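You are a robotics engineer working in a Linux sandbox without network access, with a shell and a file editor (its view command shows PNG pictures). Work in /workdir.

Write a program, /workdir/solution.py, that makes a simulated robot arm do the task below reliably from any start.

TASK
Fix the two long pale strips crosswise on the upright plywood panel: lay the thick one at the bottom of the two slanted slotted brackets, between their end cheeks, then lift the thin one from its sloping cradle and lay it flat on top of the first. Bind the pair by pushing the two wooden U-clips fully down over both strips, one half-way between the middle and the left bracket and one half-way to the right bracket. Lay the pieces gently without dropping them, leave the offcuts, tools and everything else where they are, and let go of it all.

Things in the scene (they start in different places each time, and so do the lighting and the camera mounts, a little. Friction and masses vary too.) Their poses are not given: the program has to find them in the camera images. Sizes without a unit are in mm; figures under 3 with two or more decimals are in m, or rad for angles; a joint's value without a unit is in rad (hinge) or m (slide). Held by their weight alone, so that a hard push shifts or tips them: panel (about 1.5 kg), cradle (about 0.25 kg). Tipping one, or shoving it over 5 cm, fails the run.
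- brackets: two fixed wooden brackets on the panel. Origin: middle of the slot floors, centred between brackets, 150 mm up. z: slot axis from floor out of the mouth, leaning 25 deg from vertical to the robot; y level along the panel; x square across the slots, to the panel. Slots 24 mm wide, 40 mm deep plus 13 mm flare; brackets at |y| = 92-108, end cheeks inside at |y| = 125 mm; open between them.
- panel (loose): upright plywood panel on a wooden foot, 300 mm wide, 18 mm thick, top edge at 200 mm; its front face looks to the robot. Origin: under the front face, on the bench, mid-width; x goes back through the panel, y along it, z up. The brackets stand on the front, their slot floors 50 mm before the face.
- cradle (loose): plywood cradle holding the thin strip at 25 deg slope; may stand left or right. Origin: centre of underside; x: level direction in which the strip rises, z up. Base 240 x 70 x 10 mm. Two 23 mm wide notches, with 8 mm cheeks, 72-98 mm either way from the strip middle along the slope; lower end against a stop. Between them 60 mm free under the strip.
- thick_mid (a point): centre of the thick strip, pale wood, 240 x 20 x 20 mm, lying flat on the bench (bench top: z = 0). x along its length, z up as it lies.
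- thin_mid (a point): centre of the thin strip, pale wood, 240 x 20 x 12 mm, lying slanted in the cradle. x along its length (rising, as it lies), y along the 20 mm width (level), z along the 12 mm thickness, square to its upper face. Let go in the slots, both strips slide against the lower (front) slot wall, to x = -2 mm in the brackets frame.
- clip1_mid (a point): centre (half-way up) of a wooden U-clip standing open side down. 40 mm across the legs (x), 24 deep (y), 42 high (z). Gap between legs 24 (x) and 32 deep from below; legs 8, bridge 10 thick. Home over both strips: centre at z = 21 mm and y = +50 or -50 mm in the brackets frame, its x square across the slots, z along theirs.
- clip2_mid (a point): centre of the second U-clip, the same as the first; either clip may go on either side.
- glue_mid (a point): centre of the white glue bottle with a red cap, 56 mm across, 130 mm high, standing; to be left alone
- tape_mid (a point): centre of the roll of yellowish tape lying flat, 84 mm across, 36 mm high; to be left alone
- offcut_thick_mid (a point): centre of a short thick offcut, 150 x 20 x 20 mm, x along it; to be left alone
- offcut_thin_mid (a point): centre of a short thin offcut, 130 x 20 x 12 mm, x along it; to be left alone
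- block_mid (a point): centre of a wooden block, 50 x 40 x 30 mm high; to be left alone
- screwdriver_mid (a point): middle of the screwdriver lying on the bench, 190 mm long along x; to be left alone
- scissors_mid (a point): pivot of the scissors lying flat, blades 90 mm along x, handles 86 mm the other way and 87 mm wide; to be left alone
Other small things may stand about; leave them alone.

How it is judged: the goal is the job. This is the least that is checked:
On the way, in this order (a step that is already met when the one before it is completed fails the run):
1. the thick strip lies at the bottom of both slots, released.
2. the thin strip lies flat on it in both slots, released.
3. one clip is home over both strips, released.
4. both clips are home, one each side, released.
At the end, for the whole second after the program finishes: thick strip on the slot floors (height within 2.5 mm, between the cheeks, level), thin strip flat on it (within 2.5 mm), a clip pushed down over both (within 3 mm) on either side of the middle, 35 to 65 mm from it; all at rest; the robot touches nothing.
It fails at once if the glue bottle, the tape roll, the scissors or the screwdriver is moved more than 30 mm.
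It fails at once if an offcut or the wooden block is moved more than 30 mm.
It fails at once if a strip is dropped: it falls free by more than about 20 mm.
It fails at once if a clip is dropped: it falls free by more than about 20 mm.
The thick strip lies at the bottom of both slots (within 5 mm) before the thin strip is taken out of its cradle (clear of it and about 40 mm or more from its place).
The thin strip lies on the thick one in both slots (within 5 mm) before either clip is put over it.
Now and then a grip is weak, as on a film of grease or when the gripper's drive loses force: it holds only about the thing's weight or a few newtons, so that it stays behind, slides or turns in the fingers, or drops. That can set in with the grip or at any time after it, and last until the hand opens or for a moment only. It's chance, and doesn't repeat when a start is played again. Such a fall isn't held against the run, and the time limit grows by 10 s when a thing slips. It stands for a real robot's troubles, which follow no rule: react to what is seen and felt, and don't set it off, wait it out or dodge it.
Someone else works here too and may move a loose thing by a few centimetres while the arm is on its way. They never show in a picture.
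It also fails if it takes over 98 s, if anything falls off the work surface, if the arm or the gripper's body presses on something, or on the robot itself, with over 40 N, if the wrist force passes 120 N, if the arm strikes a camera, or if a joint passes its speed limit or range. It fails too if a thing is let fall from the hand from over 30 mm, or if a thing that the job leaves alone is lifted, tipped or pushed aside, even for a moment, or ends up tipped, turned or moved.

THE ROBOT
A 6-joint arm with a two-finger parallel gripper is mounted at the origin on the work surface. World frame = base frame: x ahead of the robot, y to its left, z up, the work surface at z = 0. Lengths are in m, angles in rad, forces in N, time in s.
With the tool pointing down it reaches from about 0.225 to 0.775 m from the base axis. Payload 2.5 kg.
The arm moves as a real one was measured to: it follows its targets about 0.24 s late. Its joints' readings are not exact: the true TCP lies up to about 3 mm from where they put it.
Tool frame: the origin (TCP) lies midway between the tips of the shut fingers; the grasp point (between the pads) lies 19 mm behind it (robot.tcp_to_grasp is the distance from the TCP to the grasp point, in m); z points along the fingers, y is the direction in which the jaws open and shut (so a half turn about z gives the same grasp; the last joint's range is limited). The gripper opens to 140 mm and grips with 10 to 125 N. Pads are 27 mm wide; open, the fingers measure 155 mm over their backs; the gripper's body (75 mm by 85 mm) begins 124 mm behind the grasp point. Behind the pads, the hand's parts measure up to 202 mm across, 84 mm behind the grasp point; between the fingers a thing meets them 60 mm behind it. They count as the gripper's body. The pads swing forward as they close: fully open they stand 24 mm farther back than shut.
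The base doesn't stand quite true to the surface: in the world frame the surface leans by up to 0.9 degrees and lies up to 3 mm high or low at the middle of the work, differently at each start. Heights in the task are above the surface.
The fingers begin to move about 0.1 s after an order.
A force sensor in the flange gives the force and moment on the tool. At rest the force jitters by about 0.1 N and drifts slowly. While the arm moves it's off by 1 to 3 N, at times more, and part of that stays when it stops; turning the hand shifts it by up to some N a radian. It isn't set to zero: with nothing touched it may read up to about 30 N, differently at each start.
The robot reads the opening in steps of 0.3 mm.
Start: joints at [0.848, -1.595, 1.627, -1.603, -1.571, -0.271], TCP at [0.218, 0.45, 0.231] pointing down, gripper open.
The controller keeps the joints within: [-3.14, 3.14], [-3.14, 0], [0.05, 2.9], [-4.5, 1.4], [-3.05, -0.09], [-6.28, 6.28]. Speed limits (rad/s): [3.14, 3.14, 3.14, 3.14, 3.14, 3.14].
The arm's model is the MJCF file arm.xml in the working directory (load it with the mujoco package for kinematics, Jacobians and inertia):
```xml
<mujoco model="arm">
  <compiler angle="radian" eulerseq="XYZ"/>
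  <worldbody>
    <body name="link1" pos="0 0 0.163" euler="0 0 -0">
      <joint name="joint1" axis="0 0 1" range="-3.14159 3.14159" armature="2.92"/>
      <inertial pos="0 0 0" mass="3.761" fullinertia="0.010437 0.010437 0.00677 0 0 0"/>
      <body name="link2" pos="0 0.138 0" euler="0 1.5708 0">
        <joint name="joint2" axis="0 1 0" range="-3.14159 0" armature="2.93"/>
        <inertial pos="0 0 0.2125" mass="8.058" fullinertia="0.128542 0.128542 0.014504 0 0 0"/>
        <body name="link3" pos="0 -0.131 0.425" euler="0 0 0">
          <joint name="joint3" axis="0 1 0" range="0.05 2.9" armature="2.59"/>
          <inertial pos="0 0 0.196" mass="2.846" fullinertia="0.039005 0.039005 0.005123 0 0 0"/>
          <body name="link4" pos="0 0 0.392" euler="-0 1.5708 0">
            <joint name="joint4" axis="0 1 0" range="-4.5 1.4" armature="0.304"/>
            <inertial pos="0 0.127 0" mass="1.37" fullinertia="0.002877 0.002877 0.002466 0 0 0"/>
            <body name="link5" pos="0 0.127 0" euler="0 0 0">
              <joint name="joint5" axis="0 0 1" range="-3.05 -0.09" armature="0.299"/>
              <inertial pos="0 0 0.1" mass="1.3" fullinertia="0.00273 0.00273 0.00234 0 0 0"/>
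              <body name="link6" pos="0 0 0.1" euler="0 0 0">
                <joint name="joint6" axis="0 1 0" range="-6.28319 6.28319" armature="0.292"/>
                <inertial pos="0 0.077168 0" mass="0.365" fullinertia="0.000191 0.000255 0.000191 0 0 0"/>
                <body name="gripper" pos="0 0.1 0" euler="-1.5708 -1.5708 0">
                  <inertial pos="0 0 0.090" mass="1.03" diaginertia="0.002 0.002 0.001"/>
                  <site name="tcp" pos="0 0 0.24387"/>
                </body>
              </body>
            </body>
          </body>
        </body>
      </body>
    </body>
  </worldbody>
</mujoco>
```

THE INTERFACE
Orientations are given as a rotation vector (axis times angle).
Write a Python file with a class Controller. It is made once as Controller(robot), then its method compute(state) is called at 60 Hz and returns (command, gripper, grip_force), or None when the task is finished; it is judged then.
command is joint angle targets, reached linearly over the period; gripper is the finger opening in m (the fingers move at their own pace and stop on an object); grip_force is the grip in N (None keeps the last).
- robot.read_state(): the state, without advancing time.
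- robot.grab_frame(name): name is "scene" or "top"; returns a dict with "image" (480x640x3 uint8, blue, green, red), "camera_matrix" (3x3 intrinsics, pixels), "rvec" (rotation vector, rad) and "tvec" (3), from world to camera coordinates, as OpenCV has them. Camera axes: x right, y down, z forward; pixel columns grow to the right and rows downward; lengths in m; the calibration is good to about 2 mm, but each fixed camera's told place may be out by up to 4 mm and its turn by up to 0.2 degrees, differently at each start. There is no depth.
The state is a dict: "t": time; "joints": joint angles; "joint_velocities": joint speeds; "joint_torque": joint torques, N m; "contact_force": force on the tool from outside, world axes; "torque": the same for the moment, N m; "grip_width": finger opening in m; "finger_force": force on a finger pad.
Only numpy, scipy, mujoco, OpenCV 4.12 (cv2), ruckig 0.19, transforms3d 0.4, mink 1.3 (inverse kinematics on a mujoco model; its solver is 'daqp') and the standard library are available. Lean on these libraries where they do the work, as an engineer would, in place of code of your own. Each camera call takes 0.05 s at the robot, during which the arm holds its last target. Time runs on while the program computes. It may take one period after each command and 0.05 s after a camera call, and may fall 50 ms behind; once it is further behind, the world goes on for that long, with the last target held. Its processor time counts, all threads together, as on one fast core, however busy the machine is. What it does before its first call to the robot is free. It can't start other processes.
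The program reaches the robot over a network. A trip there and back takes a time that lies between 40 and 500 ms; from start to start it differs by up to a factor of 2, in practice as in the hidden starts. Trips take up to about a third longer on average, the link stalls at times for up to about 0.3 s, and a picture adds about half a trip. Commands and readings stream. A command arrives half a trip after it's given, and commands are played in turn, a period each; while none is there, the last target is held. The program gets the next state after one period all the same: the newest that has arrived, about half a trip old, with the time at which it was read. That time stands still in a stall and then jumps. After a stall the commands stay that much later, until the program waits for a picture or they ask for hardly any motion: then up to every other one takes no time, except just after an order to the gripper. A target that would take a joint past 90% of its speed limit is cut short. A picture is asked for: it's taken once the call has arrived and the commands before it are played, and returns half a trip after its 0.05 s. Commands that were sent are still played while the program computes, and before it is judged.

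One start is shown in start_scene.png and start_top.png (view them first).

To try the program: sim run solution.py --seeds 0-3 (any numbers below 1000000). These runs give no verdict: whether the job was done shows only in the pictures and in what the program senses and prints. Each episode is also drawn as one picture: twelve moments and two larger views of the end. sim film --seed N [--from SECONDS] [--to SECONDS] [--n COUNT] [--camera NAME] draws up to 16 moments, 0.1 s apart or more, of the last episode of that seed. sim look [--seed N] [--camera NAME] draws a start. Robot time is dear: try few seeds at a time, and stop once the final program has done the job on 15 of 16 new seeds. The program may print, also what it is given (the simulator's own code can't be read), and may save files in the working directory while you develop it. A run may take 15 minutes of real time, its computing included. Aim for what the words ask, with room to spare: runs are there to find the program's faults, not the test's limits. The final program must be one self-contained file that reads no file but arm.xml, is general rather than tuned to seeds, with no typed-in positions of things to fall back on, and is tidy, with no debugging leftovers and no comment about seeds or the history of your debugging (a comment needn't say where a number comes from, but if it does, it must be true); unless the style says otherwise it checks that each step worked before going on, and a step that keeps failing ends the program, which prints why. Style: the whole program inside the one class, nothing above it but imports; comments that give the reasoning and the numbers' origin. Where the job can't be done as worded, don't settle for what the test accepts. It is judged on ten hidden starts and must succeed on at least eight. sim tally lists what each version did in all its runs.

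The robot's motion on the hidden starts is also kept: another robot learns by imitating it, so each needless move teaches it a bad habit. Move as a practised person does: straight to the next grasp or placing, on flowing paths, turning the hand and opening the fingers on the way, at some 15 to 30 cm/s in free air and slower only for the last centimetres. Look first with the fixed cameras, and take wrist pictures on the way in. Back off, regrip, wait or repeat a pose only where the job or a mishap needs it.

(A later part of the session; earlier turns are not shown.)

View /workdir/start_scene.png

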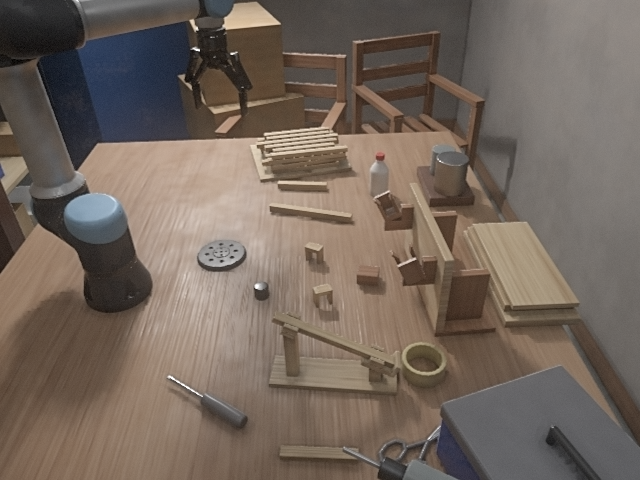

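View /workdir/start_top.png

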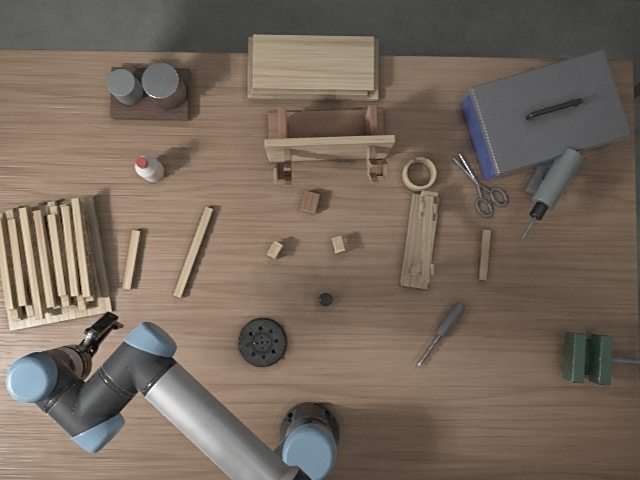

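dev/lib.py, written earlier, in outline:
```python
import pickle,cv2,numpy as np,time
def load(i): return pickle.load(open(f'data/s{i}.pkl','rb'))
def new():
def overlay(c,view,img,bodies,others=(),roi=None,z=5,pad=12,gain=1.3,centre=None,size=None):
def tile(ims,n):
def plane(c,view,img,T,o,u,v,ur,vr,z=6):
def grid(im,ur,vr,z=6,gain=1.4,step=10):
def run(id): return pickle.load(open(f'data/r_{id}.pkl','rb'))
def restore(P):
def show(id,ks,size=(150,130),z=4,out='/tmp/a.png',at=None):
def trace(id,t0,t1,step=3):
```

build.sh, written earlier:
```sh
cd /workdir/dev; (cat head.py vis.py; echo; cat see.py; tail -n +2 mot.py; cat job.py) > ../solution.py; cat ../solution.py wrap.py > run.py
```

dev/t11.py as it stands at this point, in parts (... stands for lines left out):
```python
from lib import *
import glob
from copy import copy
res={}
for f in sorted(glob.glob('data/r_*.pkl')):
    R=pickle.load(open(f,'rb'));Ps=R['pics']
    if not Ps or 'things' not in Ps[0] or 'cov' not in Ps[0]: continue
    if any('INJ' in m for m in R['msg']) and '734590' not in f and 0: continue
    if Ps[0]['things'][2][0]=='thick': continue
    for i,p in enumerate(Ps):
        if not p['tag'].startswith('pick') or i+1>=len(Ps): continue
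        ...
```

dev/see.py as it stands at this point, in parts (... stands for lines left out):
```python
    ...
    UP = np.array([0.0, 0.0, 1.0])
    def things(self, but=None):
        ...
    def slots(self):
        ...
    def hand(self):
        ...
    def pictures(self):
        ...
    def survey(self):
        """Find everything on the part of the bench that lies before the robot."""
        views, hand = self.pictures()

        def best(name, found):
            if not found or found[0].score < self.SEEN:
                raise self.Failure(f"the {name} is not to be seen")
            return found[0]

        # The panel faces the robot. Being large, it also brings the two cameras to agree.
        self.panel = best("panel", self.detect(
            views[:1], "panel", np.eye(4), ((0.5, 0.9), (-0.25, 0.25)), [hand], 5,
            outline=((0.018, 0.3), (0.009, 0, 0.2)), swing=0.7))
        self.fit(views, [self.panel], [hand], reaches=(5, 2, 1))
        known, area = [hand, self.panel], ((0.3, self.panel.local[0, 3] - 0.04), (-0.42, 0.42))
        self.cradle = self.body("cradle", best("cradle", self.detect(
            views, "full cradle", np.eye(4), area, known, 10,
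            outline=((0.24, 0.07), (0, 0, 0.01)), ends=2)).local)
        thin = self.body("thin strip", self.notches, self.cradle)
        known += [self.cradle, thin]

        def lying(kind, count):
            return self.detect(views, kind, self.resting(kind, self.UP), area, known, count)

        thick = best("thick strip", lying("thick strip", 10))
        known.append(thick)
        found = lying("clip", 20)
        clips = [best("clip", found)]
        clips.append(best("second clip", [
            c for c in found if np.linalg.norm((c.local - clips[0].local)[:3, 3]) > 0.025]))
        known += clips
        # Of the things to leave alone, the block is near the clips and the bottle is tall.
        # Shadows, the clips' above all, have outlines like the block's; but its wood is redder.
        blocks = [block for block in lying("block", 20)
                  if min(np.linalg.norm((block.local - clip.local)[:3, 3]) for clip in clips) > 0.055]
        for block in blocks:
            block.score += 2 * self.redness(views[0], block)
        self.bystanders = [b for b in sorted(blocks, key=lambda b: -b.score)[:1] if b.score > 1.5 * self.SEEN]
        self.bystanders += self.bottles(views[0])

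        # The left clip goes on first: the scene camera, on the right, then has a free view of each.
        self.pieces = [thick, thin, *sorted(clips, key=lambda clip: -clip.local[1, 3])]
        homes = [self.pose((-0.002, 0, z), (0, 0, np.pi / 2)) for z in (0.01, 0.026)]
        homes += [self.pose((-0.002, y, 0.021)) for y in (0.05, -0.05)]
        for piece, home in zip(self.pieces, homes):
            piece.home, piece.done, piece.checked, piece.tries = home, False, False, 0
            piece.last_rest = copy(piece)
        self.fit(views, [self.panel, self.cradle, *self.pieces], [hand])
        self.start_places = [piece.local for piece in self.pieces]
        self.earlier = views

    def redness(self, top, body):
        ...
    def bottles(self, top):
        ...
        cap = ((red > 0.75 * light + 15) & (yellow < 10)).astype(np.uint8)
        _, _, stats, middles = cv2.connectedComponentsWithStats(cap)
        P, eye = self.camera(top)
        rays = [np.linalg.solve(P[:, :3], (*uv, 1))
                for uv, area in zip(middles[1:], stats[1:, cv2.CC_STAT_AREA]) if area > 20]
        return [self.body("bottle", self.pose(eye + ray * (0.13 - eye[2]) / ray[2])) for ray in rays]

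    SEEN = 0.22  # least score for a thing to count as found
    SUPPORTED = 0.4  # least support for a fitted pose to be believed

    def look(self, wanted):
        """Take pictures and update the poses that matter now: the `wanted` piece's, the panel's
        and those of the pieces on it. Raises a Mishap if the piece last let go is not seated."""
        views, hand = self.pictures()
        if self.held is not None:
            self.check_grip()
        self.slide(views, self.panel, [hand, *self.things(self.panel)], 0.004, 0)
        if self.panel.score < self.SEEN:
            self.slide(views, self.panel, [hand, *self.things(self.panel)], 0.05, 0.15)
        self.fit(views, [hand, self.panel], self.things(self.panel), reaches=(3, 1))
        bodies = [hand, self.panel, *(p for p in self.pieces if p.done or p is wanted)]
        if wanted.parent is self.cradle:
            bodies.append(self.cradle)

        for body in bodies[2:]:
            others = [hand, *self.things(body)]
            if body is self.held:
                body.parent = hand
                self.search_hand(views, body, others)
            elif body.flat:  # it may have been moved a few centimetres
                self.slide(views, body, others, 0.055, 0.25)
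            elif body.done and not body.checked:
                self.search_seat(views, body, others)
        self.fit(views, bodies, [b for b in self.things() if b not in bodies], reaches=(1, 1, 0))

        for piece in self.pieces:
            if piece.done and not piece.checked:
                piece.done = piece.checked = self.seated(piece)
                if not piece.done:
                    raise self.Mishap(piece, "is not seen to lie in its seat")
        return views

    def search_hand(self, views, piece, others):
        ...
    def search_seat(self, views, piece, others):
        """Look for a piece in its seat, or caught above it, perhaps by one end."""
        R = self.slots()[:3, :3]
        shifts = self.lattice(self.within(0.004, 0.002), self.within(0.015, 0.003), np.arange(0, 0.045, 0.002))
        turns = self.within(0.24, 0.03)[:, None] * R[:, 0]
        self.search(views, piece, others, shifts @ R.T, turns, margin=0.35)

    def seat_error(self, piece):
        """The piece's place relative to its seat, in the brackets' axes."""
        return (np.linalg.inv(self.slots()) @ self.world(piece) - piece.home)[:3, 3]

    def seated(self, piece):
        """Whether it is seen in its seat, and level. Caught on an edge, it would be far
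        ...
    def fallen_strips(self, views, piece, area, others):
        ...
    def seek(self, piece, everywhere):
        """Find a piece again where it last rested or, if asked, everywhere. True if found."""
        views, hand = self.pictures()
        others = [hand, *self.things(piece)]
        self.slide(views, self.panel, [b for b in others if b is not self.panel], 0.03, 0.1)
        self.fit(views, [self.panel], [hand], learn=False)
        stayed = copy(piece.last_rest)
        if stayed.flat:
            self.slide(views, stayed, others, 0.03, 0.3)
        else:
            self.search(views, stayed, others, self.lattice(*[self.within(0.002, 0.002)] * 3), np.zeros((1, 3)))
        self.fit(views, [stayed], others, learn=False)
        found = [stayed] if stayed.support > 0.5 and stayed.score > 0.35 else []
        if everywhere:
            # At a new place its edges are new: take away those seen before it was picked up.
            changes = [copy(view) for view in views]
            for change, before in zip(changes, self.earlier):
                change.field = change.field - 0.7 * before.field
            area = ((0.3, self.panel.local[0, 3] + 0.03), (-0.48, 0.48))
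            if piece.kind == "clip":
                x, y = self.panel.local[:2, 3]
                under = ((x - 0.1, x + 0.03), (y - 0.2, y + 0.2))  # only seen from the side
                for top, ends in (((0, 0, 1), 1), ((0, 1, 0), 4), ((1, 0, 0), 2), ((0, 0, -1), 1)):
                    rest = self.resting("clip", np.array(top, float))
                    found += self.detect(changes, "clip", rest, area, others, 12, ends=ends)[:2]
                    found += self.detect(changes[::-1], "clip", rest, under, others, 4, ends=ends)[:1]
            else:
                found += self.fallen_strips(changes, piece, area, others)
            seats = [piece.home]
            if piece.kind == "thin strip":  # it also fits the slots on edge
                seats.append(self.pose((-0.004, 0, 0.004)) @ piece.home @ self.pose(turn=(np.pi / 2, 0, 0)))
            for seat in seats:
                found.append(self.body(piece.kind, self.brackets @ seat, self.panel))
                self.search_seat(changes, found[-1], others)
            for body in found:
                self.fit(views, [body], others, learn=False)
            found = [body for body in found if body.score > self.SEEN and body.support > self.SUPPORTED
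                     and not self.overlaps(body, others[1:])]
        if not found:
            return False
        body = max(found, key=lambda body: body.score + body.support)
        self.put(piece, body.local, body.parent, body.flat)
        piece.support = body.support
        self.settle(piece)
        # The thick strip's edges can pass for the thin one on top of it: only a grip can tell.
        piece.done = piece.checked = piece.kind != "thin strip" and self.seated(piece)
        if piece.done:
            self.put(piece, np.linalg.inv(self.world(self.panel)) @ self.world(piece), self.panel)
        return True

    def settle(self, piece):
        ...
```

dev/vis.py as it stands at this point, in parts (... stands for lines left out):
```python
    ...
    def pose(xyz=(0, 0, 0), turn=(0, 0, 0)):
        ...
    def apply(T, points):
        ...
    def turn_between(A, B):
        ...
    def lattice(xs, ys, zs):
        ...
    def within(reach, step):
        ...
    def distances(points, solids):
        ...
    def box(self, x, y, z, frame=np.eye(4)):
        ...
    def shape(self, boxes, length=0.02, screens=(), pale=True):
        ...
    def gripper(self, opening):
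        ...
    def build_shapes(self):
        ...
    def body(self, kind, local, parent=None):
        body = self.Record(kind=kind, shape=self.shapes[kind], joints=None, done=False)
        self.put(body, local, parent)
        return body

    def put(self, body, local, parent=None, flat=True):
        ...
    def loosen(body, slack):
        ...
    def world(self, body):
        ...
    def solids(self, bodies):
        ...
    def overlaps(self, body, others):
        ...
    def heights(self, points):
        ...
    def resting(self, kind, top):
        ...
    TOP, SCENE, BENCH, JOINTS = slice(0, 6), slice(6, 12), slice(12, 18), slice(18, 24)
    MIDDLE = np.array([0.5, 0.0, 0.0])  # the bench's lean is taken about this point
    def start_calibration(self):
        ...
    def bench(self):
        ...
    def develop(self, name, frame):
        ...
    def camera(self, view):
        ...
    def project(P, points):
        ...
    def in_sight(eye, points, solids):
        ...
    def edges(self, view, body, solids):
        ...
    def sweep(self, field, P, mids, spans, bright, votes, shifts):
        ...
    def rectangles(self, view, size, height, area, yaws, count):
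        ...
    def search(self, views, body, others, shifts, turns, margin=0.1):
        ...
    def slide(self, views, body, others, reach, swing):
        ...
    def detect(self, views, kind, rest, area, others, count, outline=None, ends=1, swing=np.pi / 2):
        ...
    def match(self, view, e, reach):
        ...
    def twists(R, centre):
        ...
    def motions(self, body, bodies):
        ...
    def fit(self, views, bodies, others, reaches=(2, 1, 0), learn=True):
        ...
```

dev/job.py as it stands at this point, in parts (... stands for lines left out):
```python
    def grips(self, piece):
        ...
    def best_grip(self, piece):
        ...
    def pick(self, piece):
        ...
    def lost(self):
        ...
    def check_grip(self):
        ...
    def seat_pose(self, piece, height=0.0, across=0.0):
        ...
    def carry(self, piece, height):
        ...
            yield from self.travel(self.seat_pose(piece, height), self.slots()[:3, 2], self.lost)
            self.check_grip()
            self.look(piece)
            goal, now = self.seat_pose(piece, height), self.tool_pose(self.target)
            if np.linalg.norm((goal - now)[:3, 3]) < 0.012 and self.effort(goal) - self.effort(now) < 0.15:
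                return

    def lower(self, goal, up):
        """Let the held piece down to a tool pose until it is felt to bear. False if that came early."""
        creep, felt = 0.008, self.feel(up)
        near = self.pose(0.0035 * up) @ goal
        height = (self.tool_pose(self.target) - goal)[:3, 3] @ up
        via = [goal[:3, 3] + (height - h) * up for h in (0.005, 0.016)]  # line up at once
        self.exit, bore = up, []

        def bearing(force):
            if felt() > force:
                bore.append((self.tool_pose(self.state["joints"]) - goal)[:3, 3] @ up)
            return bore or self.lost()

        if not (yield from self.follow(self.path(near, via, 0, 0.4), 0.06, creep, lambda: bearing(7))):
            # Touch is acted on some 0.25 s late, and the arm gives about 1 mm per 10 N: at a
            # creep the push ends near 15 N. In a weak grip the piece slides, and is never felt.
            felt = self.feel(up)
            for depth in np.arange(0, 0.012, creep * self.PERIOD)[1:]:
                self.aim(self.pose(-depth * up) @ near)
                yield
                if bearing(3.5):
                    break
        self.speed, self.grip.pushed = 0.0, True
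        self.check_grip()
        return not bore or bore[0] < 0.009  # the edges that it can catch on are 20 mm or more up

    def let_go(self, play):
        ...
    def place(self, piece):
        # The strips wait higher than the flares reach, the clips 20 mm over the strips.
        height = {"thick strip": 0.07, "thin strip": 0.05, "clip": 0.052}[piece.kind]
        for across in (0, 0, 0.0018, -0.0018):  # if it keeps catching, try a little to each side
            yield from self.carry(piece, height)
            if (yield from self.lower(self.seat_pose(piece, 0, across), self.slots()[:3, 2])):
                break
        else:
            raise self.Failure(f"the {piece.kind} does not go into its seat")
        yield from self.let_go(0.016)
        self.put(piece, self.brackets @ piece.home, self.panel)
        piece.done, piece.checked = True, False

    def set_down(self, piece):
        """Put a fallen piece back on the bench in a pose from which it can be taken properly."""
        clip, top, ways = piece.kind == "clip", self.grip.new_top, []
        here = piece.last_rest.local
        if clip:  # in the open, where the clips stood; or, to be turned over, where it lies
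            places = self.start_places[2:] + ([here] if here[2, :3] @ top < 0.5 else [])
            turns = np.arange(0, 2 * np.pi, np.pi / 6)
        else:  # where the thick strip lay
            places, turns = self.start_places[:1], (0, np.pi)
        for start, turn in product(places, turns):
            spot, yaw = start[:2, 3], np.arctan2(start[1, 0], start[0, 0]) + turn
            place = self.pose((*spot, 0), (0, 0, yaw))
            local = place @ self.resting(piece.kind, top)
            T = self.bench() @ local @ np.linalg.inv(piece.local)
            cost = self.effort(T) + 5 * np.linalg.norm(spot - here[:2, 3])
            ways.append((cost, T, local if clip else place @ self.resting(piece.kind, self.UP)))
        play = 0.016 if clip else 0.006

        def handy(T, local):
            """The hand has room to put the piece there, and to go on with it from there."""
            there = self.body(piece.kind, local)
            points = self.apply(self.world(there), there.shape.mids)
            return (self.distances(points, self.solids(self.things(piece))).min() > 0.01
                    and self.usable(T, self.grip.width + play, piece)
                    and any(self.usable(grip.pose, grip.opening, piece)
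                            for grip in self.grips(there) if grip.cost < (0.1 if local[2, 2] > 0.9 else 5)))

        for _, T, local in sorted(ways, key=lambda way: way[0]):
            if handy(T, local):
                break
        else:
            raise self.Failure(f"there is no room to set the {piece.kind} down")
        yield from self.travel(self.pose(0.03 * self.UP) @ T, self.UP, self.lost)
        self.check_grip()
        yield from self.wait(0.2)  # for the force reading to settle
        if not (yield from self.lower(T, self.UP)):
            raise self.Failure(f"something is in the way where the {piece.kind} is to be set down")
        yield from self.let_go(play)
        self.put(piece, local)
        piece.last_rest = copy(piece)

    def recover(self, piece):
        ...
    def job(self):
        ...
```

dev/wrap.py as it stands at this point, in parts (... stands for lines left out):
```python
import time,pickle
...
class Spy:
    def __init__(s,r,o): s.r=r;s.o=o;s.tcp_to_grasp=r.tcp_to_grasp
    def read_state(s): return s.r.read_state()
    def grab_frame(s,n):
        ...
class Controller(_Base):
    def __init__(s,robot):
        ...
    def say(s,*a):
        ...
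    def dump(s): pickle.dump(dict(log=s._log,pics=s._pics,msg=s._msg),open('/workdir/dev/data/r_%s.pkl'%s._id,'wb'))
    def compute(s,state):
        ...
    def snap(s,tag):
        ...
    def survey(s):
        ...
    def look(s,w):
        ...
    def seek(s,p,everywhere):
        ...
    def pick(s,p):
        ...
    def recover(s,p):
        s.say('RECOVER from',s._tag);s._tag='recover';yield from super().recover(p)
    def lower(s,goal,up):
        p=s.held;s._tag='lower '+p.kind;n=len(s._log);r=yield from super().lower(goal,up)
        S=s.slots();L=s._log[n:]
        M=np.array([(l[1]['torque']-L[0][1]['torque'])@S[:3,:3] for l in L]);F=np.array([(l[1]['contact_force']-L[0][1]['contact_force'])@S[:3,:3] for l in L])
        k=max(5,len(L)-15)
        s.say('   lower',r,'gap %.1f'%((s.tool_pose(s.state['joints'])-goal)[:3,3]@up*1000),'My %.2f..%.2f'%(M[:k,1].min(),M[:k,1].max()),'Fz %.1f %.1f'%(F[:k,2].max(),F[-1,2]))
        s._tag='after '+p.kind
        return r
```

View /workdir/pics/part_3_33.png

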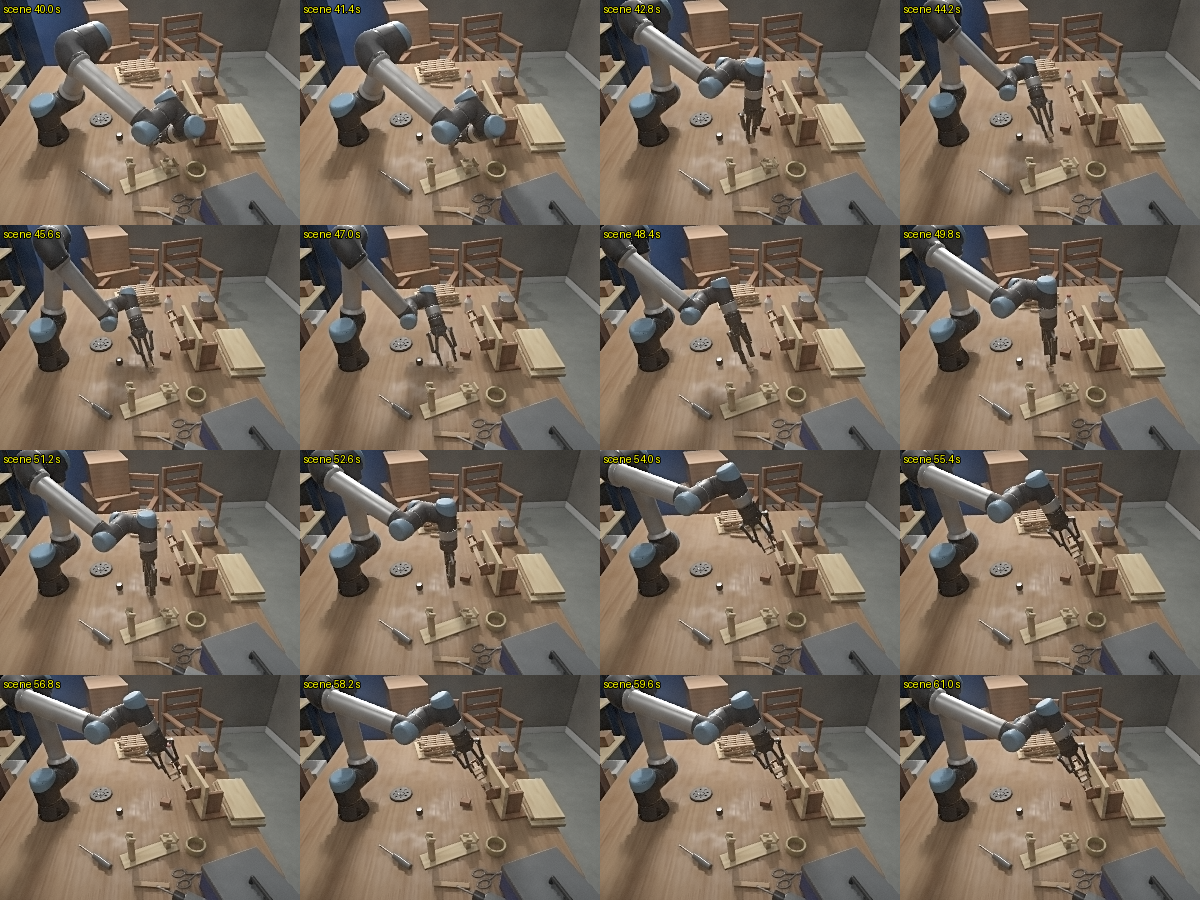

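```bash
cd /workdir; sim film --seed 33 --from 48.6 --to 56.6 --n 4 --camera scene; cd dev; python - <<'E'
from lib import *
show('830586',[8,9],size=(70,60),z=7,at=5,out='/tmp/b.png')
import glob
im=cv2.imread(sorted(glob.glob('../pics/part_*_33.png'))[-1]);print(im.shape)
E
```

View /tmp/b.png

View /workdir/pics/part_4_33.png

```text
picture: /workdir/pics/part_4_33.png
(900, 1200, 3)
```

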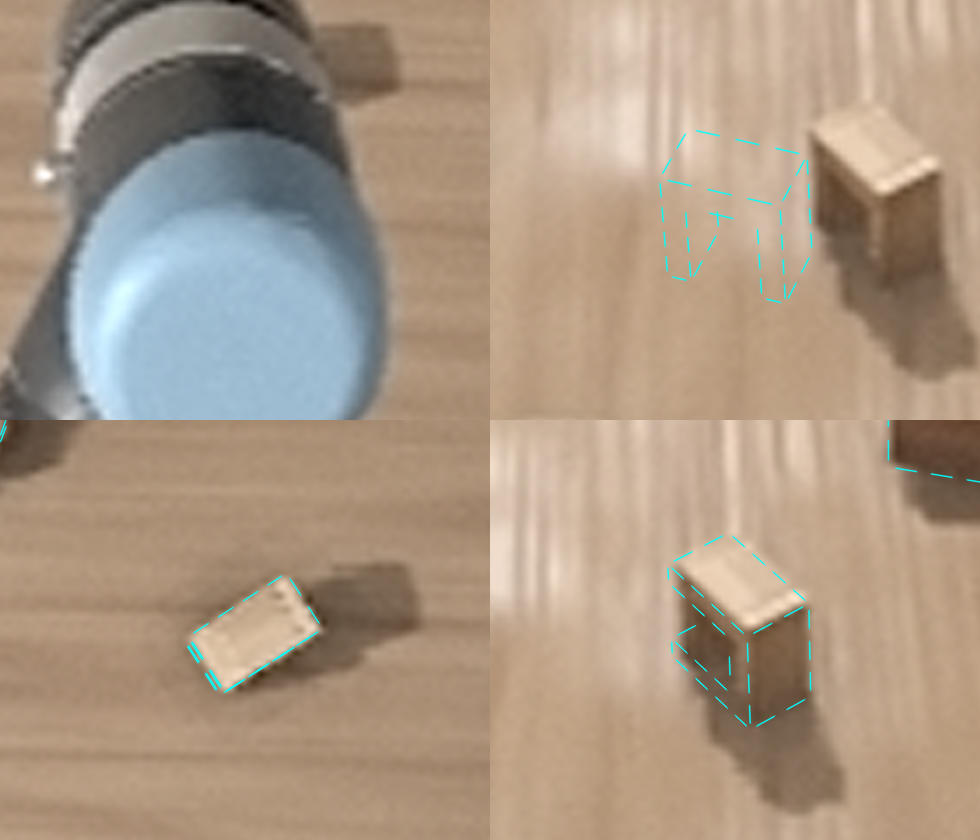

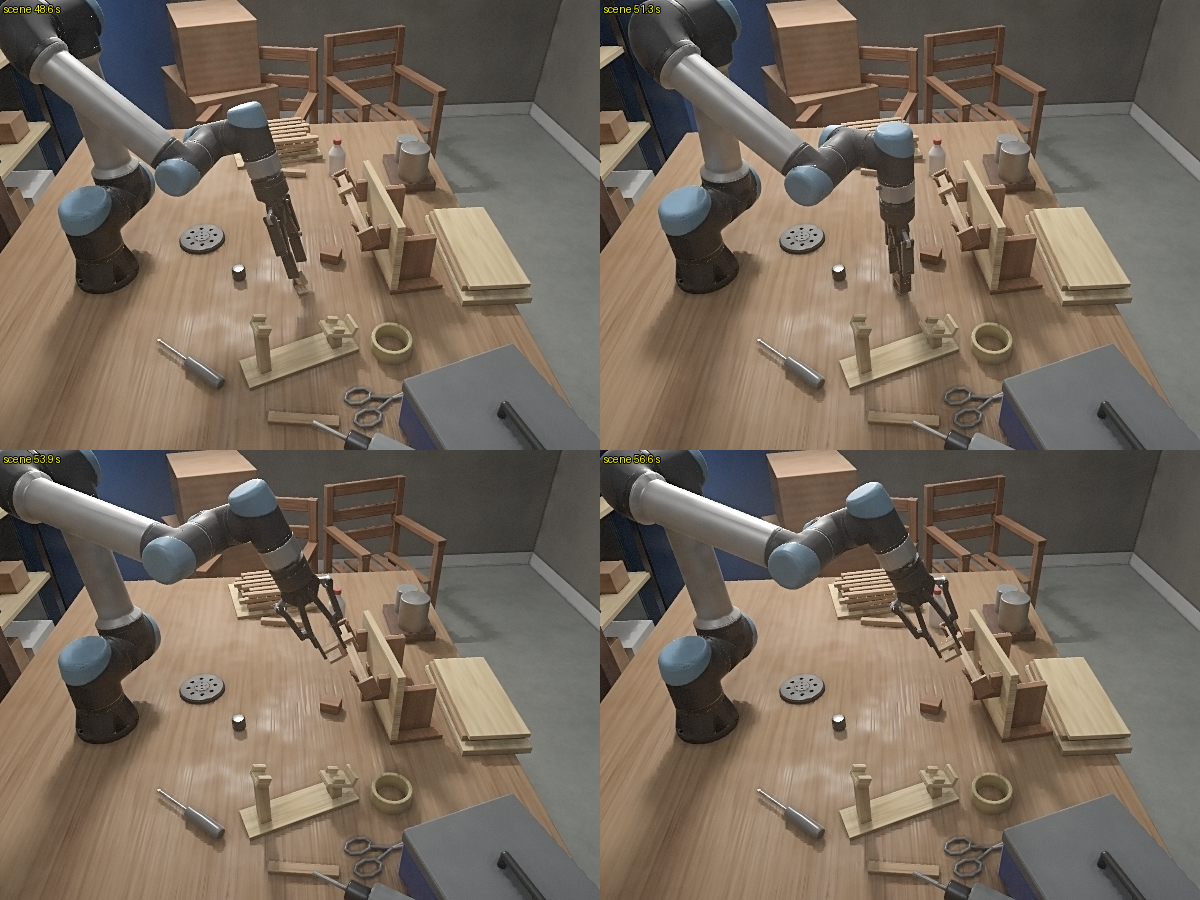

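```bash
cd /workdir/dev && cat > t12.py <<'E'
from lib import *
import glob
from copy import copy
def quarter(c,V,b,others):
    out=[]
    for k in range(4):
        v=copy(b);v.local=b.local@c.pose(turn=(0,k*np.pi/2,0))
        v.local[2,3]-=c.apply(v.local,v.shape.corners)[:,2].min()
        c.put(v,v.local);c.fit(V,[v],others,learn=False)
        c.search(V,v,others,np.zeros((1,3)),np.zeros((1,3)))
        n=sum(c.edges(w,v,c.solids([v,*others])).votes.sum() for w in V)
        out.append((v.score,v.support,v.score*max(n,.6*v.shape.votes.sum())))
    return np.array(out)
M={'survey':[],'pick clip':[]}
for f in sorted(glob.glob('data/r_*.pkl')):
    R=pickle.load(open(f,'rb'));Ps=R['pics']
    if not Ps or 'things' not in Ps[0] or 'cov' not in Ps[0] or Ps[0]['things'][2][0]=='thick': continue
    fell=False
    for i,p in enumerate(Ps):
        if p['tag']=='seek': fell=True
        if p['tag'] not in ('survey','pick clip','seek'): continue
        c,B,V=restore(p);h=c.hand();tip=c.world(h)[:3,3]
        for k in (4,5):
            b=B[k]
            if b.local[2,3]>.03: continue
            if p['tag']=='pick clip' and np.linalg.norm(c.world(b)[:3,3]-tip)>.07: continue
            moved=np.abs(p['things'][k][1]-Ps[0]['things'][k][1]).max()>.1
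            if fell and not moved: continue
            q=quarter(c,V,b,[h]+[x for x in B if x is not b])
            if not fell: M[p['tag']].append(np.r_[q[0]-q[1:].max(0),(q[0,0]+q[0,1])-(q[1:,0]+q[1:,1]).max()])
            else: print(f[7:13],i,p['tag'],k,np.round(b.local[2,:3]),q[:,0],q[:,1],q[:,2])
for k,v in M.items():
    v=np.array(v);print(k,len(v),'wrong',(v<0).sum(0),'min',v.min(0),'med',np.median(v,0))
E
python t12.py
```

```text
022249 10 seek 5 [0. 1. 0.] [0.46 0.2  0.32 0.26] [0.64 0.4  0.55 0.47] [16.69  8.49 11.32  8.99]
022249 11 pick clip 5 [0. 1. 0.] [0.48 0.19 0.3  0.24] [0.63 0.44 0.54 0.47] [16.99  8.24 10.81  8.23]
022249 12 pick clip 5 [ 0.  1. -0.] [0.77 0.49 0.52 0.47] [0.82 0.51 0.71 0.48] [21.38 13.43 16.4  13.08]
022249 13 pick clip 5 [-0.  0.  1.] [0.48 0.43 0.36 0.4 ] [0.66 0.54 0.56 0.53] [11.5  10.63 10.25 11.29]
036416 7 seek 4 [0. 1. 0.] [0.57 0.32 0.35 0.38] [0.69 0.56 0.59 0.59] [22.6  14.85 14.21 15.85]
138299 9 seek 4 [-0. -0. -1.] [0.66 0.36 0.43 0.3 ] [0.74 0.57 0.58 0.5 ] [25.12 14.28 12.82 13.05]
138299 10 pick clip 4 [-0. -0. -1.] [0.59 0.34 0.42 0.31] [0.73 0.57 0.59 0.51] [20.79 12.39 10.88 12.51]
138299 11 pick clip 4 [-0.  0. -1.] [ 0.09  0.04  0.02 -0.01] [0.37 0.46 0.39 0.38] [ 2.32  1.    0.49 -0.2 ]
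138299 12 seek 4 [0. 1. 0.] [0.75 0.5  0.61 0.45] [0.79 0.58 0.71 0.56] [35.79 22.2  27.44 21.54]
138299 13 pick clip 4 [0. 1. 0.] [0.51 0.33 0.44 0.3 ] [0.69 0.57 0.65 0.49] [12.42  7.38  9.86  7.71]
138299 14 pick clip 4 [-0.  1.  0.] [0.68 0.49 0.51 0.46] [0.72 0.53 0.67 0.54] [31.86 19.16 21.03 19.28]
138299 15 pick clip 4 [-0. -0.  1.] [0.6  0.33 0.38 0.3 ] [0.69 0.5  0.58 0.54] [14.    8.46 11.17  8.14]
138299 19 seek 5 [0. 1. 0.] [0.7  0.49 0.59 0.53] [0.77 0.58 0.71 0.6 ] [33.75 23.32 25.72 23.38]
138299 20 pick clip 5 [0. 1. 0.] [0.61 0.42 0.51 0.5 ] [0.75 0.62 0.68 0.65] [26.82 18.16 20.33 19.52]
138299 21 pick clip 5 [ 0.  1. -0.] [0.52 0.3  0.39 0.37] [0.69 0.48 0.6  0.52] [24.55 14.29 17.32 16.49]
138299 22 pick clip 5 [ 0. -0.  1.] [0.41 0.2  0.36 0.33] [0.61 0.44 0.49 0.5 ] [ 9.93  5.39 10.23  7.64]
218574 8 seek 4 [1. 0. 0.] [0.84 0.59 0.72 0.46] [0.78 0.6  0.71 0.46] [31.11 18.03 31.4  19.08]
218574 9 pick clip 4 [1. 0. 0.] [0.54 0.33 0.41 0.3 ] [0.72 0.57 0.61 0.49] [12.31  7.58  9.28  7.4 ]
218574 10 pick clip 4 [ 1. -0. -0.] [0.66 0.39 0.63 0.42] [0.79 0.58 0.74 0.48] [19.16  8.86 20.4  11.19]
218574 11 pick clip 4 [ 0. -0.  1.] [0.49 0.42 0.35 0.46] [0.65 0.55 0.53 0.58] [11.01 11.31  8.05 10.52]
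218574 15 seek 5 [0. 0. 1.] [0.67 0.55 0.53 0.57] [0.77 0.6  0.58 0.61] [22.76 25.98 23.35 22.91]
218574 16 pick clip 5 [0. 0. 1.] [0.59 0.43 0.47 0.49] [0.76 0.53 0.58 0.57] [14.22 12.03 13.48 11.96]
218574 17 seek 5 [0. 0. 1.] [0.59 0.42 0.49 0.49] [0.76 0.52 0.57 0.56] [14.12 11.82 14.11 11.98]
218574 18 pick clip 5 [0. 0. 1.] [0.58 0.42 0.48 0.49] [0.76 0.51 0.58 0.57] [13.83 11.87 13.67 12.01]
248715 7 seek 4 [0. 0. 1.] [0.5  0.47 0.45 0.47] [0.69 0.55 0.54 0.53] [17.   20.5  19.67 20.58]
248715 8 pick clip 4 [0. 0. 1.] [0.46 0.37 0.39 0.34] [0.66 0.43 0.51 0.4 ] [11.09  9.17 11.09  9.5 ]
248715 13 seek 5 [-0.  1. -0.] [0.61 0.46 0.45 0.37] [0.67 0.56 0.57 0.55] [20.59 15.34 15.87 12.62]
248715 14 pick clip 5 [-0.  1. -0.] [0.54 0.37 0.44 0.32] [0.66 0.52 0.59 0.52] [18.64 13.05 15.35 10.93]
248715 15 pick clip 5 [-0.  1. -0.] [0.5  0.36 0.4  0.31] [0.64 0.52 0.57 0.46] [24.59 15.62 17.62 13.18]
248715 16 pick clip 5 [ 0. -0.  1.] [0.64 0.49 0.57 0.51] [0.73 0.55 0.59 0.55] [15.31 13.81 17.19 12.92]
747362 9 seek 5 [-0.  1.  0.] [0.59 0.35 0.4  0.34] [0.69 0.49 0.53 0.48] [21.09 14.64 16.59 14.47]
747362 10 pick clip 5 [-0.  1.  0.] [0.32 0.27 0.23 0.24] [0.71 0.5  0.54 0.5 ] [7.33 6.07 5.3  5.33]
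747362 11 seek 5 [-0.  1.  0.] [0.65 0.43 0.46 0.34] [0.72 0.5  0.57 0.5 ] [28.18 18.6  21.24 14.96]
747362 12 pick clip 5 [-0.  1.  0.] [0.72 0.44 0.56 0.51] [0.73 0.5  0.62 0.52] [17.58 11.65 12.68 12.52]
747362 13 pick clip 5 [-0.  0.  1.] [0.42 0.28 0.31 0.31] [0.65 0.46 0.49 0.46] [10.17  6.85  8.94  8.79]
830586 9 seek 5 [1. 0. 0.] [0.59 0.6  0.51 0.47] [0.63 0.64 0.55 0.54] [24.27 19.6  21.77 20.26]
872528 10 seek 5 [-0.  1.  0.] [0.77 0.5  0.58 0.45] [0.74 0.52 0.63 0.48] [32.82 22.08 27.66 21.67]
872528 11 pick clip 5 [-0.  1.  0.] [0.82 0.5  0.63 0.47] [0.79 0.54 0.66 0.51] [32.96 21.03 27.37 21.04]
892511 8 seek 4 [-0.  1.  0.] [0.64 0.44 0.53 0.43] [0.76 0.6  0.67 0.55] [26.73 16.2  21.7  16.82]
892511 9 pick clip 4 [-0.  1. -0.] [0.61 0.38 0.5  0.33] [0.72 0.58 0.65 0.49] [25.55 13.9  20.36 12.78]
910226 8 seek 4 [ 0.  0. -1.] [0.65 0.45 0.41 0.44] [0.76 0.58 0.64 0.55] [28.45 21.17 13.9  17.82]
910226 9 pick clip 4 [ 0.  0. -1.] [0.66 0.46 0.42 0.48] [0.77 0.63 0.66 0.63] [18.47 15.61  9.41 13.49]
986651 8 seek 4 [ 1.  0. -0.] [0.6  0.31 0.46 0.25] [0.67 0.51 0.59 0.45] [20.74  8.82 16.82  9.05]
986651 9 pick clip 4 [ 1.  0. -0.] [0.57 0.33 0.44 0.21] [0.67 0.52 0.58 0.45] [19.73  9.23 16.03  7.63]
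survey 74 wrong [10  0 74  0] min [-0.03  0.01 -7.76  0.  ] med [ 0.06  0.12 -3.79  0.18]
pick clip 43 wrong [ 8  0 16  0] min [-0.03  0.04 -2.51  0.01] med [0.06 0.13 0.1  0.19]
```

```bash
cd /workdir/dev && python - <<'E'
def sub(f,a,b):
    s=open(f).read();assert s.count(a)==1,(f,a,s.count(a));open(f,'w').write(s.replace(a,b))
sub('see.py','''    SEEN = 0.22  # least score for a thing to count as found
    SUPPORTED = 0.4  # least support for a fitted pose to be believed
''','''    # In pictures, pieces had a score of 0.28 or more and a support of 0.53 or more, the thin strip
    # in its equally pale cradle the least. At places just vacated the two added up to under 0.7.
    SEEN = 0.22  # least score for a thing to count as found
    SUPPORTED = 0.4  # least support for a fitted pose to be believed
    FOUND_AGAIN = 0.7  # least sum of the two for a piece that got away
''')
sub('see.py','''        found = [stayed] if stayed.support > 0.5 and stayed.score > 0.35 else []
''','''        found = [stayed]
''')
sub('see.py','''            for body in found:
                self.fit(views, [body], others, learn=False)
            found = [body for body in found if body.score > self.SEEN and body.support > self.SUPPORTED
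                     and not self.overlaps(body, others[1:])]
        if not found:
            return False
        body = max(found, key=lambda body: body.score + body.support)
        self.put(piece, body.local, body.parent, body.flat)
        piece.support = body.support
''','''        for body in found:
            self.fit(views, [body], others, learn=False)
        # A strip in the cradle or in the slots touches them; elsewhere an overlap rules a pose out.
        found = [body for body in found if body.score + body.support > self.FOUND_AGAIN
                 and body.score > 0.7 * self.SEEN and body.support > self.SUPPORTED
                 and (body.parent is not None or not self.overlaps(body, others[1:]))]
        if not found:
            return False
        body = max(found, key=lambda body: body.score + body.support)
        self.put(piece, body.local, body.parent, body.flat)
        piece.support = body.support
        if piece.kind == "clip" and piece.flat and body is not stayed:
            piece.tumbled = True
            self.orient(views, piece, others)
''')
sub('see.py','''                self.slide(views, body, others, 0.055, 0.25)
''','''                self.slide(views, body, others, 0.055, 0.25)
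                if body.tumbled:
                    self.orient(views, body, others)
''')
sub('see.py','''    def seat_error(self''','''    def orient(self, views, clip, others):
        """Tell which way up a tumbled clip lies. From the side it is nearly square, so only a
        close fit of each quarter turn can show where its opening is."""
        turned = []
        for quarters in range(4):
            local = clip.local @ self.pose(turn=(0, quarters * np.pi / 2, 0))
            local[2, 3] -= self.apply(local, clip.shape.corners)[:, 2].min()
            turned.append(self.body("clip", local))
            self.fit(views, turned[-1:], others, learn=False)
        self.put(clip, max(turned, key=lambda body: body.support).local)

    def seat_error(self''')
sub('see.py','''            piece.home, piece.done, piece.checked, piece.tries = home, False, False, 0
''','''            piece.home, piece.checked, piece.tries = home, False, 0
''')
import glob
for f in ('head.py','vis.py'):
    s=open(f).read()
    s=s.replace('shape=self.shapes[kind], joints=None, done=False)','shape=self.shapes[kind], joints=None, done=False, tumbled=False)');open(f,'w').write(s)
sub('see.py','''        self.fit(views, [stayed], others, learn=False)
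''','')
sub('job.py','def lower(self, goal, up):','def lower(self, goal, up, speed):')
sub('job.py','self.path(near, via, 0, 0.4), 0.06, creep','self.path(near, via, 0, 0.4), speed, creep')
sub('job.py','''        for across in (0, 0, 0.0018, -0.0018):  # if it keeps catching, try a little to each side
''','''        # Once it has caught it may well catch again: go down slowly, then try a little to each side.
        for across, speed in ((0, 0.06), (0, 0.02), (0.0018, 0.02), (-0.0018, 0.02)):
''')
sub('job.py','self.slots()[:3, 2])):\n                break','self.slots()[:3, 2], speed)):\n                break')
sub('job.py','self.lower(T, self.UP)','self.lower(T, self.UP, 0.04)')
sub('wrap.py','def lower(s,goal,up):','def lower(s,goal,up,v):')
sub('wrap.py','super().lower(goal,up)','super().lower(goal,up,v)')
E
grep -n tumbled *.py | cut -c1-150; cd ..; sh dev/build.sh; cat dev/t10.py
```

```text
see.py:126:                if body.tumbled:
see.py:162:        """Tell which way up a tumbled clip lies. From the side it is nearly square, so only a
see.py:252:            piece.tumbled = True
vis.py:116:        body = self.Record(kind=kind, shape=self.shapes[kind], joints=None, done=False, tumbled=False)
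from lib import *
from copy import copy
def full(id,k,idx,ek):
    R=run(id);P=R['pics'][k];c,B,V=restore(P);c.panel,c.cradle=B[:2];c.pieces=B[2:6];c.bystanders=B[6:]
    homes=[c.pose((-0.002,0,z),(0,0,np.pi/2)) for z in(.01,.026)]+[c.pose((-.002,y,.021)) for y in(.05,-.05)]
    S=R['pics'][0]['things'];c.start_places=[np.linalg.inv(c.bench())@W for _,W in S[2:6]]
    for p,h in zip(c.pieces,homes): p.home=h
    p=c.pieces[idx];p.last_rest=c.body(p.kind,c.notches,c.cradle)
    c.earlier=restore(R['pics'][ek])[2];c.pictures=lambda:(V,c.hand());c.target=np.array(P['state']['joints'])
    fit=c.fit
    def spy(v,b,*a,**k):
        fit(v,b,*a,**k)
        if b[0].kind==p.kind and b[0].score>.17: print('    %.2f %.2f'%(b[0].score,b[0].support),c.world(b[0])[:3,3]*1000,c.world(b[0])[2,:3],c.overlaps(b[0],c.things(p)))
    c.fit=spy
    print(id,c.seek(p,True),c.world(p)[:3,3]*1000,c.world(p)[2,:3])
    t=time.time()
    try: g=c.best_grip(p);print('  grip',g.cost,g.new_top,g.pose[:3,2])
    except c.Failure as e: print('  ',e)
    print('  %.1f s'%(time.time()-t))
for a in(('581075',8,1,6),('589322',8,1,6),('589316',8,1,6),('451796',11,1,8)): full(*a)
```

```bash
cd /workdir/dev && python - <<'E'
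def sub(f,a,b):
    s=open(f).read();assert s.count(a)==1,(f,a,s.count(a));open(f,'w').write(s.replace(a,b))
sub('see.py','''        if stayed.flat:
            self.slide(views, stayed, others, 0.03, 0.3)
''','''        if stayed.flat:  # a clip that is more than a little off may have tumbled: that takes a full search
            self.slide(views, stayed, others, 0.006 if piece.kind == "clip" and not everywhere else 0.03, 0.3)
''')
sub('see.py','piece.flat and body is not stayed:','piece.flat and everywhere:')
E
cd ..; sh dev/build.sh; cd dev; cat > t13.py <<'E'
from lib import *
import glob,re
from copy import copy
for f in sorted(glob.glob('data/r_*.pkl')):
    R=pickle.load(open(f,'rb'));Ps=R['pics']
    if not Ps or 'things' not in Ps[0] or 'cov' not in Ps[0] or Ps[0]['things'][2][0]=='thick': continue
    for m in R['msg']:
        g=re.search(r'#(\d+) seek (\w+) (\w+) (\w+)',m)
        if not g: continue
        k=int(g[1]);ek=max(i for i in range(k) if Ps[i]['tag'].startswith('pick') and g[2] in Ps[i]['tag'])
        c,B,V=restore(Ps[ek]);tip=c.world(c.hand())[:3,3];early=V
        idx=min((j for j in range(4) if g[2] in B[2+j].kind),key=lambda j:np.linalg.norm(c.world(B[2+j])[:3,3]-tip))
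        P=Ps[k];c,B,V=restore(P);c.panel,c.cradle=B[:2];c.pieces=B[2:6];c.bystanders=B[6:]
        homes=[c.pose((-0.002,0,z),(0,0,np.pi/2)) for z in(.01,.026)]+[c.pose((-.002,y,.021)) for y in(.05,-.05)]
        for p,h in zip(c.pieces,homes): p.home=h
        p=c.pieces[idx];W=Ps[ek]['things'][2+idx][1];L=np.linalg.inv(c.bench())@W
        p.last_rest=c.body(p.kind,L)
        if L[2,3]>.09 and abs(L[2,3]-.1)<.006: p.last_rest=c.body(p.kind,np.linalg.inv(c.world(c.cradle))@W,c.cradle)
        elif L[2,3]>.025: c.put(p.last_rest,L,flat=False)
        c.earlier=early;c.pictures=lambda:(V,c.hand());W0=c.world(p)
        r=c.seek(p,g[3]=='True');W1=c.world(p)
        same=r==(g[4]=='True') and (not r or np.linalg.norm((W1-W0)[:3,3])<.004 and abs(W1[2,2]-W0[2,2])<.2)
        print(f[7:13],k,g[2],g[3],g[4],'->',r,'same' if same else ('DIFF',W0[:3,3]*1000,W0[2,:3],W1[:3,3]*1000,W1[2,:3],getattr(p,'support',0)))
E
python t13.py | awk '/same/{n++;next}{print}END{print n,"same"}'
```

```text
451796 11 thin True True -> True ('DIFF', array([606.53,  -8.96, 192.26]), array([-0.07, -0.43,  0.9 ]), array([616.04,  -7.93, 176.77]), array([0.01, 0.9 , 0.43]), np.float64(0.8154277271211491))
451796 14 thin True False -> True ('DIFF', array([605.92,  -7.42, 192.63]), array([-0.07, -0.43,  0.9 ]), array([615.86,  -7.88, 176.72]), array([0.01, 0.9 , 0.44]), np.float64(0.818103531411845))
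451796 15 thin True False -> True ('DIFF', array([605.95,  -7.37, 192.62]), array([-0.07, -0.43,  0.9 ]), array([615.9 ,  -7.87, 176.73]), array([0.01, 0.9 , 0.44]), np.float64(0.8142477042006482))
581075 8 thin True False -> True ('DIFF', array([476.4 , 309.2 , 101.04]), array([ 0.43, -0.  ,  0.9 ]), array([647.56,  19.15, 174.31]), array([-0.04, -0.42,  0.91]), np.float64(0.6786753322006633))
734590 4 thin False False -> True ('DIFF', array([ 483.62, -287.21,  102.61]), array([0.42, 0.  , 0.91]), array([ 485.42, -285.58,  100.94]), array([0.42, 0.  , 0.91]), np.float64(0.568329242922272))
734590 5 thin True False -> True ('DIFF', array([ 483.62, -287.21,  102.61]), array([0.42, 0.  , 0.91]), array([621.89,  -0.77, 176.57]), array([-0.03, -0.43,  0.9 ]), np.float64(0.7159654574221539))
734590 6 thin True False -> True ('DIFF', array([ 483.62, -287.21,  102.61]), array([0.42, 0.  , 0.91]), array([621.97,   0.7 , 176.46]), array([-0.03, -0.43,  0.9 ]), np.float64(0.7036688513420664))
747362 11 clip False True -> False ('DIFF', array([ 632.95, -182.03,   14.64]), array([ 0.01,  1.  , -0.02]), array([ 632.95, -182.03,   14.64]), array([ 0.01,  1.  , -0.02]), 0)
830586 9 clip True True -> True ('DIFF', array([487.11, -91.45,  19.47]), array([1., 0., 0.]), array([487.73, -92.06,  20.46]), array([-0.,  0.,  1.]), np.float64(0.6318368797162832))
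79 same
```

```bash
cd /workdir/dev && python - <<'E'
def sub(f,a,b):
    s=open(f).read();assert s.count(a)==1,(f,a,s.count(a));open(f,'w').write(s.replace(a,b))
sub('see.py','''        # A strip in the cradle or in the slots touches them; elsewhere an overlap rules a pose out.
''','')
sub('see.py','(body.parent is not None or not','(body is stayed or not')
sub('see.py','''        self.put(piece, body.local, body.parent, body.flat)
''','''        if body.parent is self.cradle:  # the notches fix its place better than the pictures do
            body.local = piece.last_rest.local
        self.put(piece, body.local, body.parent, body.flat)
''')
E
cd ..; sh dev/build.sh; cd dev; python t13.py | awk '/same/{n++;next}{print}END{print n,"same"}'; grep -n "def seek" -A52 ../solution.py
```

```text
451796 11 thin True True -> True ('DIFF', array([606.53,  -8.96, 192.26]), array([-0.07, -0.43,  0.9 ]), array([616.04,  -7.93, 176.77]), array([0.01, 0.9 , 0.43]), np.float64(0.8154277271211491))
451796 14 thin True False -> True ('DIFF', array([605.92,  -7.42, 192.63]), array([-0.07, -0.43,  0.9 ]), array([615.86,  -7.88, 176.72]), array([0.01, 0.9 , 0.44]), np.float64(0.818103531411845))
451796 15 thin True False -> True ('DIFF', array([605.95,  -7.37, 192.62]), array([-0.07, -0.43,  0.9 ]), array([615.9 ,  -7.87, 176.73]), array([0.01, 0.9 , 0.44]), np.float64(0.8142477042006482))
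734590 4 thin False False -> True ('DIFF', array([ 483.62, -287.21,  102.61]), array([0.42, 0.  , 0.91]), array([ 483.62, -287.21,  102.61]), array([0.42, 0.  , 0.91]), np.float64(0.568329242922272))
734590 5 thin True False -> True ('DIFF', array([ 483.62, -287.21,  102.61]), array([0.42, 0.  , 0.91]), array([ 483.62, -287.21,  102.61]), array([0.42, 0.  , 0.91]), np.float64(0.5846422325603763))
734590 6 thin True False -> True ('DIFF', array([ 483.62, -287.21,  102.61]), array([0.42, 0.  , 0.91]), array([621.97,   0.7 , 176.46]), array([-0.03, -0.43,  0.9 ]), np.float64(0.7036688513420664))
747362 11 clip False True -> False ('DIFF', array([ 632.95, -182.03,   14.64]), array([ 0.01,  1.  , -0.02]), array([ 632.95, -182.03,   14.64]), array([ 0.01,  1.  , -0.02]), 0)
830586 9 clip True True -> True ('DIFF', array([487.11, -91.45,  19.47]), array([1., 0., 0.]), array([487.73, -92.06,  20.46]), array([-0.,  0.,  1.]), np.float64(0.6318368797162832))
80 same
684:    def seek(self, piece, everywhere):
685-        """Find a piece again where it last rested or, if asked, everywhere. True if found."""
686-        views, hand = self.pictures()
687-        others = [hand, *self.things(piece)]
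688-        self.slide(views, self.panel, [b for b in others if b is not self.panel], 0.03, 0.1)
689-        self.fit(views, [self.panel], [hand], learn=False)
690-        stayed = copy(piece.last_rest)
691-        if stayed.flat:  # a clip that is more than a little off may have tumbled: that takes a full search
692-            self.slide(views, stayed, others, 0.006 if piece.kind == "clip" and not everywhere else 0.03, 0.3)
693-        else:
694-            self.search(views, stayed, others, self.lattice(*[self.within(0.002, 0.002)] * 3), np.zeros((1, 3)))
695-        found = [stayed]
696-        if everywhere:
697-            # At a new place its edges are new: take away those seen before it was picked up.
698-            changes = [copy(view) for view in views]
699-            for change, before in zip(changes, self.earlier):
700-                change.field = change.field - 0.7 * before.field
701-            area = ((0.3, self.panel.local[0, 3] + 0.03), (-0.48, 0.48))
702-            if piece.kind == "clip":
703-                x, y = self.panel.local[:2, 3]
704-                under = ((x - 0.1, x + 0.03), (y - 0.2, y + 0.2))  # only seen from the side
705-                for top, ends in (((0, 0, 1), 1), ((0, 1, 0), 4), ((1, 0, 0), 2), ((0, 0, -1), 1)):
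706-                    rest = self.resting("clip", np.array(top, float))
707-                    found += self.detect(changes, "clip", rest, area, others, 12, ends=ends)[:2]
708-                    found += self.detect(changes[::-1], "clip", rest, under, others, 4, ends=ends)[:1]
709-            else:
710-                found += self.fallen_strips(changes, piece, area, others)
711-            seats = [piece.home]
712-            if piece.kind == "thin strip":  # it also fits the slots on edge
713-                seats.append(self.pose((-0.004, 0, 0.004)) @ piece.home @ self.pose(turn=(np.pi / 2, 0, 0)))
714-            for seat in seats:
715-                found.append(self.body(piece.kind, self.brackets @ seat, self.panel))
716-                self.search_seat(changes, found[-1], others)
717-        for body in found:
718-            self.fit(views, [body], others, learn=False)
719-        found = [body for body in found if body.score + body.support > self.FOUND_AGAIN
720-                 and body.score > 0.7 * self.SEEN and body.support > self.SUPPORTED
721-                 and (body is stayed or not self.overlaps(body, others[1:]))]
722-        if not found:
723-            return False
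724-        body = max(found, key=lambda body: body.score + body.support)
725-        if body.parent is self.cradle:  # the notches fix its place better than the pictures do
726-            body.local = piece.last_rest.local
727-        self.put(piece, body.local, body.parent, body.flat)
728-        piece.support = body.support
729-        if piece.kind == "clip" and piece.flat and everywhere:
730-            piece.tumbled = True
731-            self.orient(views, piece, others)
732-        self.settle(piece)
733-        # The thick strip's edges can pass for the thin one on top of it: only a grip can tell.
734-        piece.done = piece.checked = piece.kind != "thin strip" and self.seated(piece)
735-        if piece.done:
736-            self.put(piece, np.linalg.inv(self.world(self.panel)) @ self.world(piece), self.panel)
```

```bash
cd /workdir/dev && python - <<'E'
def sub(f,a,b):
    s=open(f).read();assert s.count(a)==1,(f,a,s.count(a));open(f,'w').write(s.replace(a,b))
sub('see.py','''        for body in found:
            self.fit(views, [body], others, learn=False)
        found = [body for body in found if body.score + body.support > self.FOUND_AGAIN
                 and body.score > 0.7 * self.SEEN and body.support > self.SUPPORTED
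                 and (body is stayed or not self.overlaps(body, others[1:]))]
''','''
        def believable(body):
            self.fit(views, [body], others, learn=False)
            # A thin strip that isn't there is apt to be fitted low, onto the thick one's edges.
            sunk = body.parent is self.panel and (
                np.linalg.inv(self.brackets) @ body.local - piece.home)[2, 3] < -0.0025
            return (body.score + body.support > self.FOUND_AGAIN and body.score > 0.7 * self.SEEN
                    and body.support > self.SUPPORTED and not sunk
                    and (body is stayed or not self.overlaps(body, others[1:])))

        found = list(filter(believable, found))
''')
E
cd ..; sh dev/build.sh; cd dev; python t13.py | awk '/same/{n++;next}{print}END{print n,"same"}' | cut -c1-220; awk 'length>110{print FILENAME":"FNR": "length}' ../solution.py; python -m pyflakes ../solution.py 2>&1 | head
```

```text
451796 11 thin True True -> True ('DIFF', array([606.53,  -8.96, 192.26]), array([-0.07, -0.43,  0.9 ]), array([616.04,  -7.93, 176.77]), array([0.01, 0.9 , 0.43]), np.float64(0.8154277271211491))
451796 14 thin True False -> True ('DIFF', array([605.92,  -7.42, 192.63]), array([-0.07, -0.43,  0.9 ]), array([615.86,  -7.88, 176.72]), array([0.01, 0.9 , 0.44]), np.float64(0.818103531411845))
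451796 15 thin True False -> True ('DIFF', array([605.95,  -7.37, 192.62]), array([-0.07, -0.43,  0.9 ]), array([615.9 ,  -7.87, 176.73]), array([0.01, 0.9 , 0.44]), np.float64(0.8142477042006482))
734590 4 thin False False -> True ('DIFF', array([ 483.62, -287.21,  102.61]), array([0.42, 0.  , 0.91]), array([ 483.62, -287.21,  102.61]), array([0.42, 0.  , 0.91]), np.float64(0.568329242922272))
734590 5 thin True False -> True ('DIFF', array([ 483.62, -287.21,  102.61]), array([0.42, 0.  , 0.91]), array([ 483.62, -287.21,  102.61]), array([0.42, 0.  , 0.91]), np.float64(0.5846422325603763))
734590 6 thin True False -> True ('DIFF', array([ 483.62, -287.21,  102.61]), array([0.42, 0.  , 0.91]), array([621.97,   0.7 , 176.46]), array([-0.03, -0.43,  0.9 ]), np.float64(0.7036688513420664))
747362 11 clip False True -> False ('DIFF', array([ 632.95, -182.03,   14.64]), array([ 0.01,  1.  , -0.02]), array([ 632.95, -182.03,   14.64]), array([ 0.01,  1.  , -0.02]), 0)
830586 9 clip True True -> True ('DIFF', array([487.11, -91.45,  19.47]), array([1., 0., 0.]), array([487.73, -92.06,  20.46]), array([-0.,  0.,  1.]), np.float64(0.6318368797162832))
80 same
../solution.py:634: 111
../solution.py:667: 111
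../solution.py:694: 112
```

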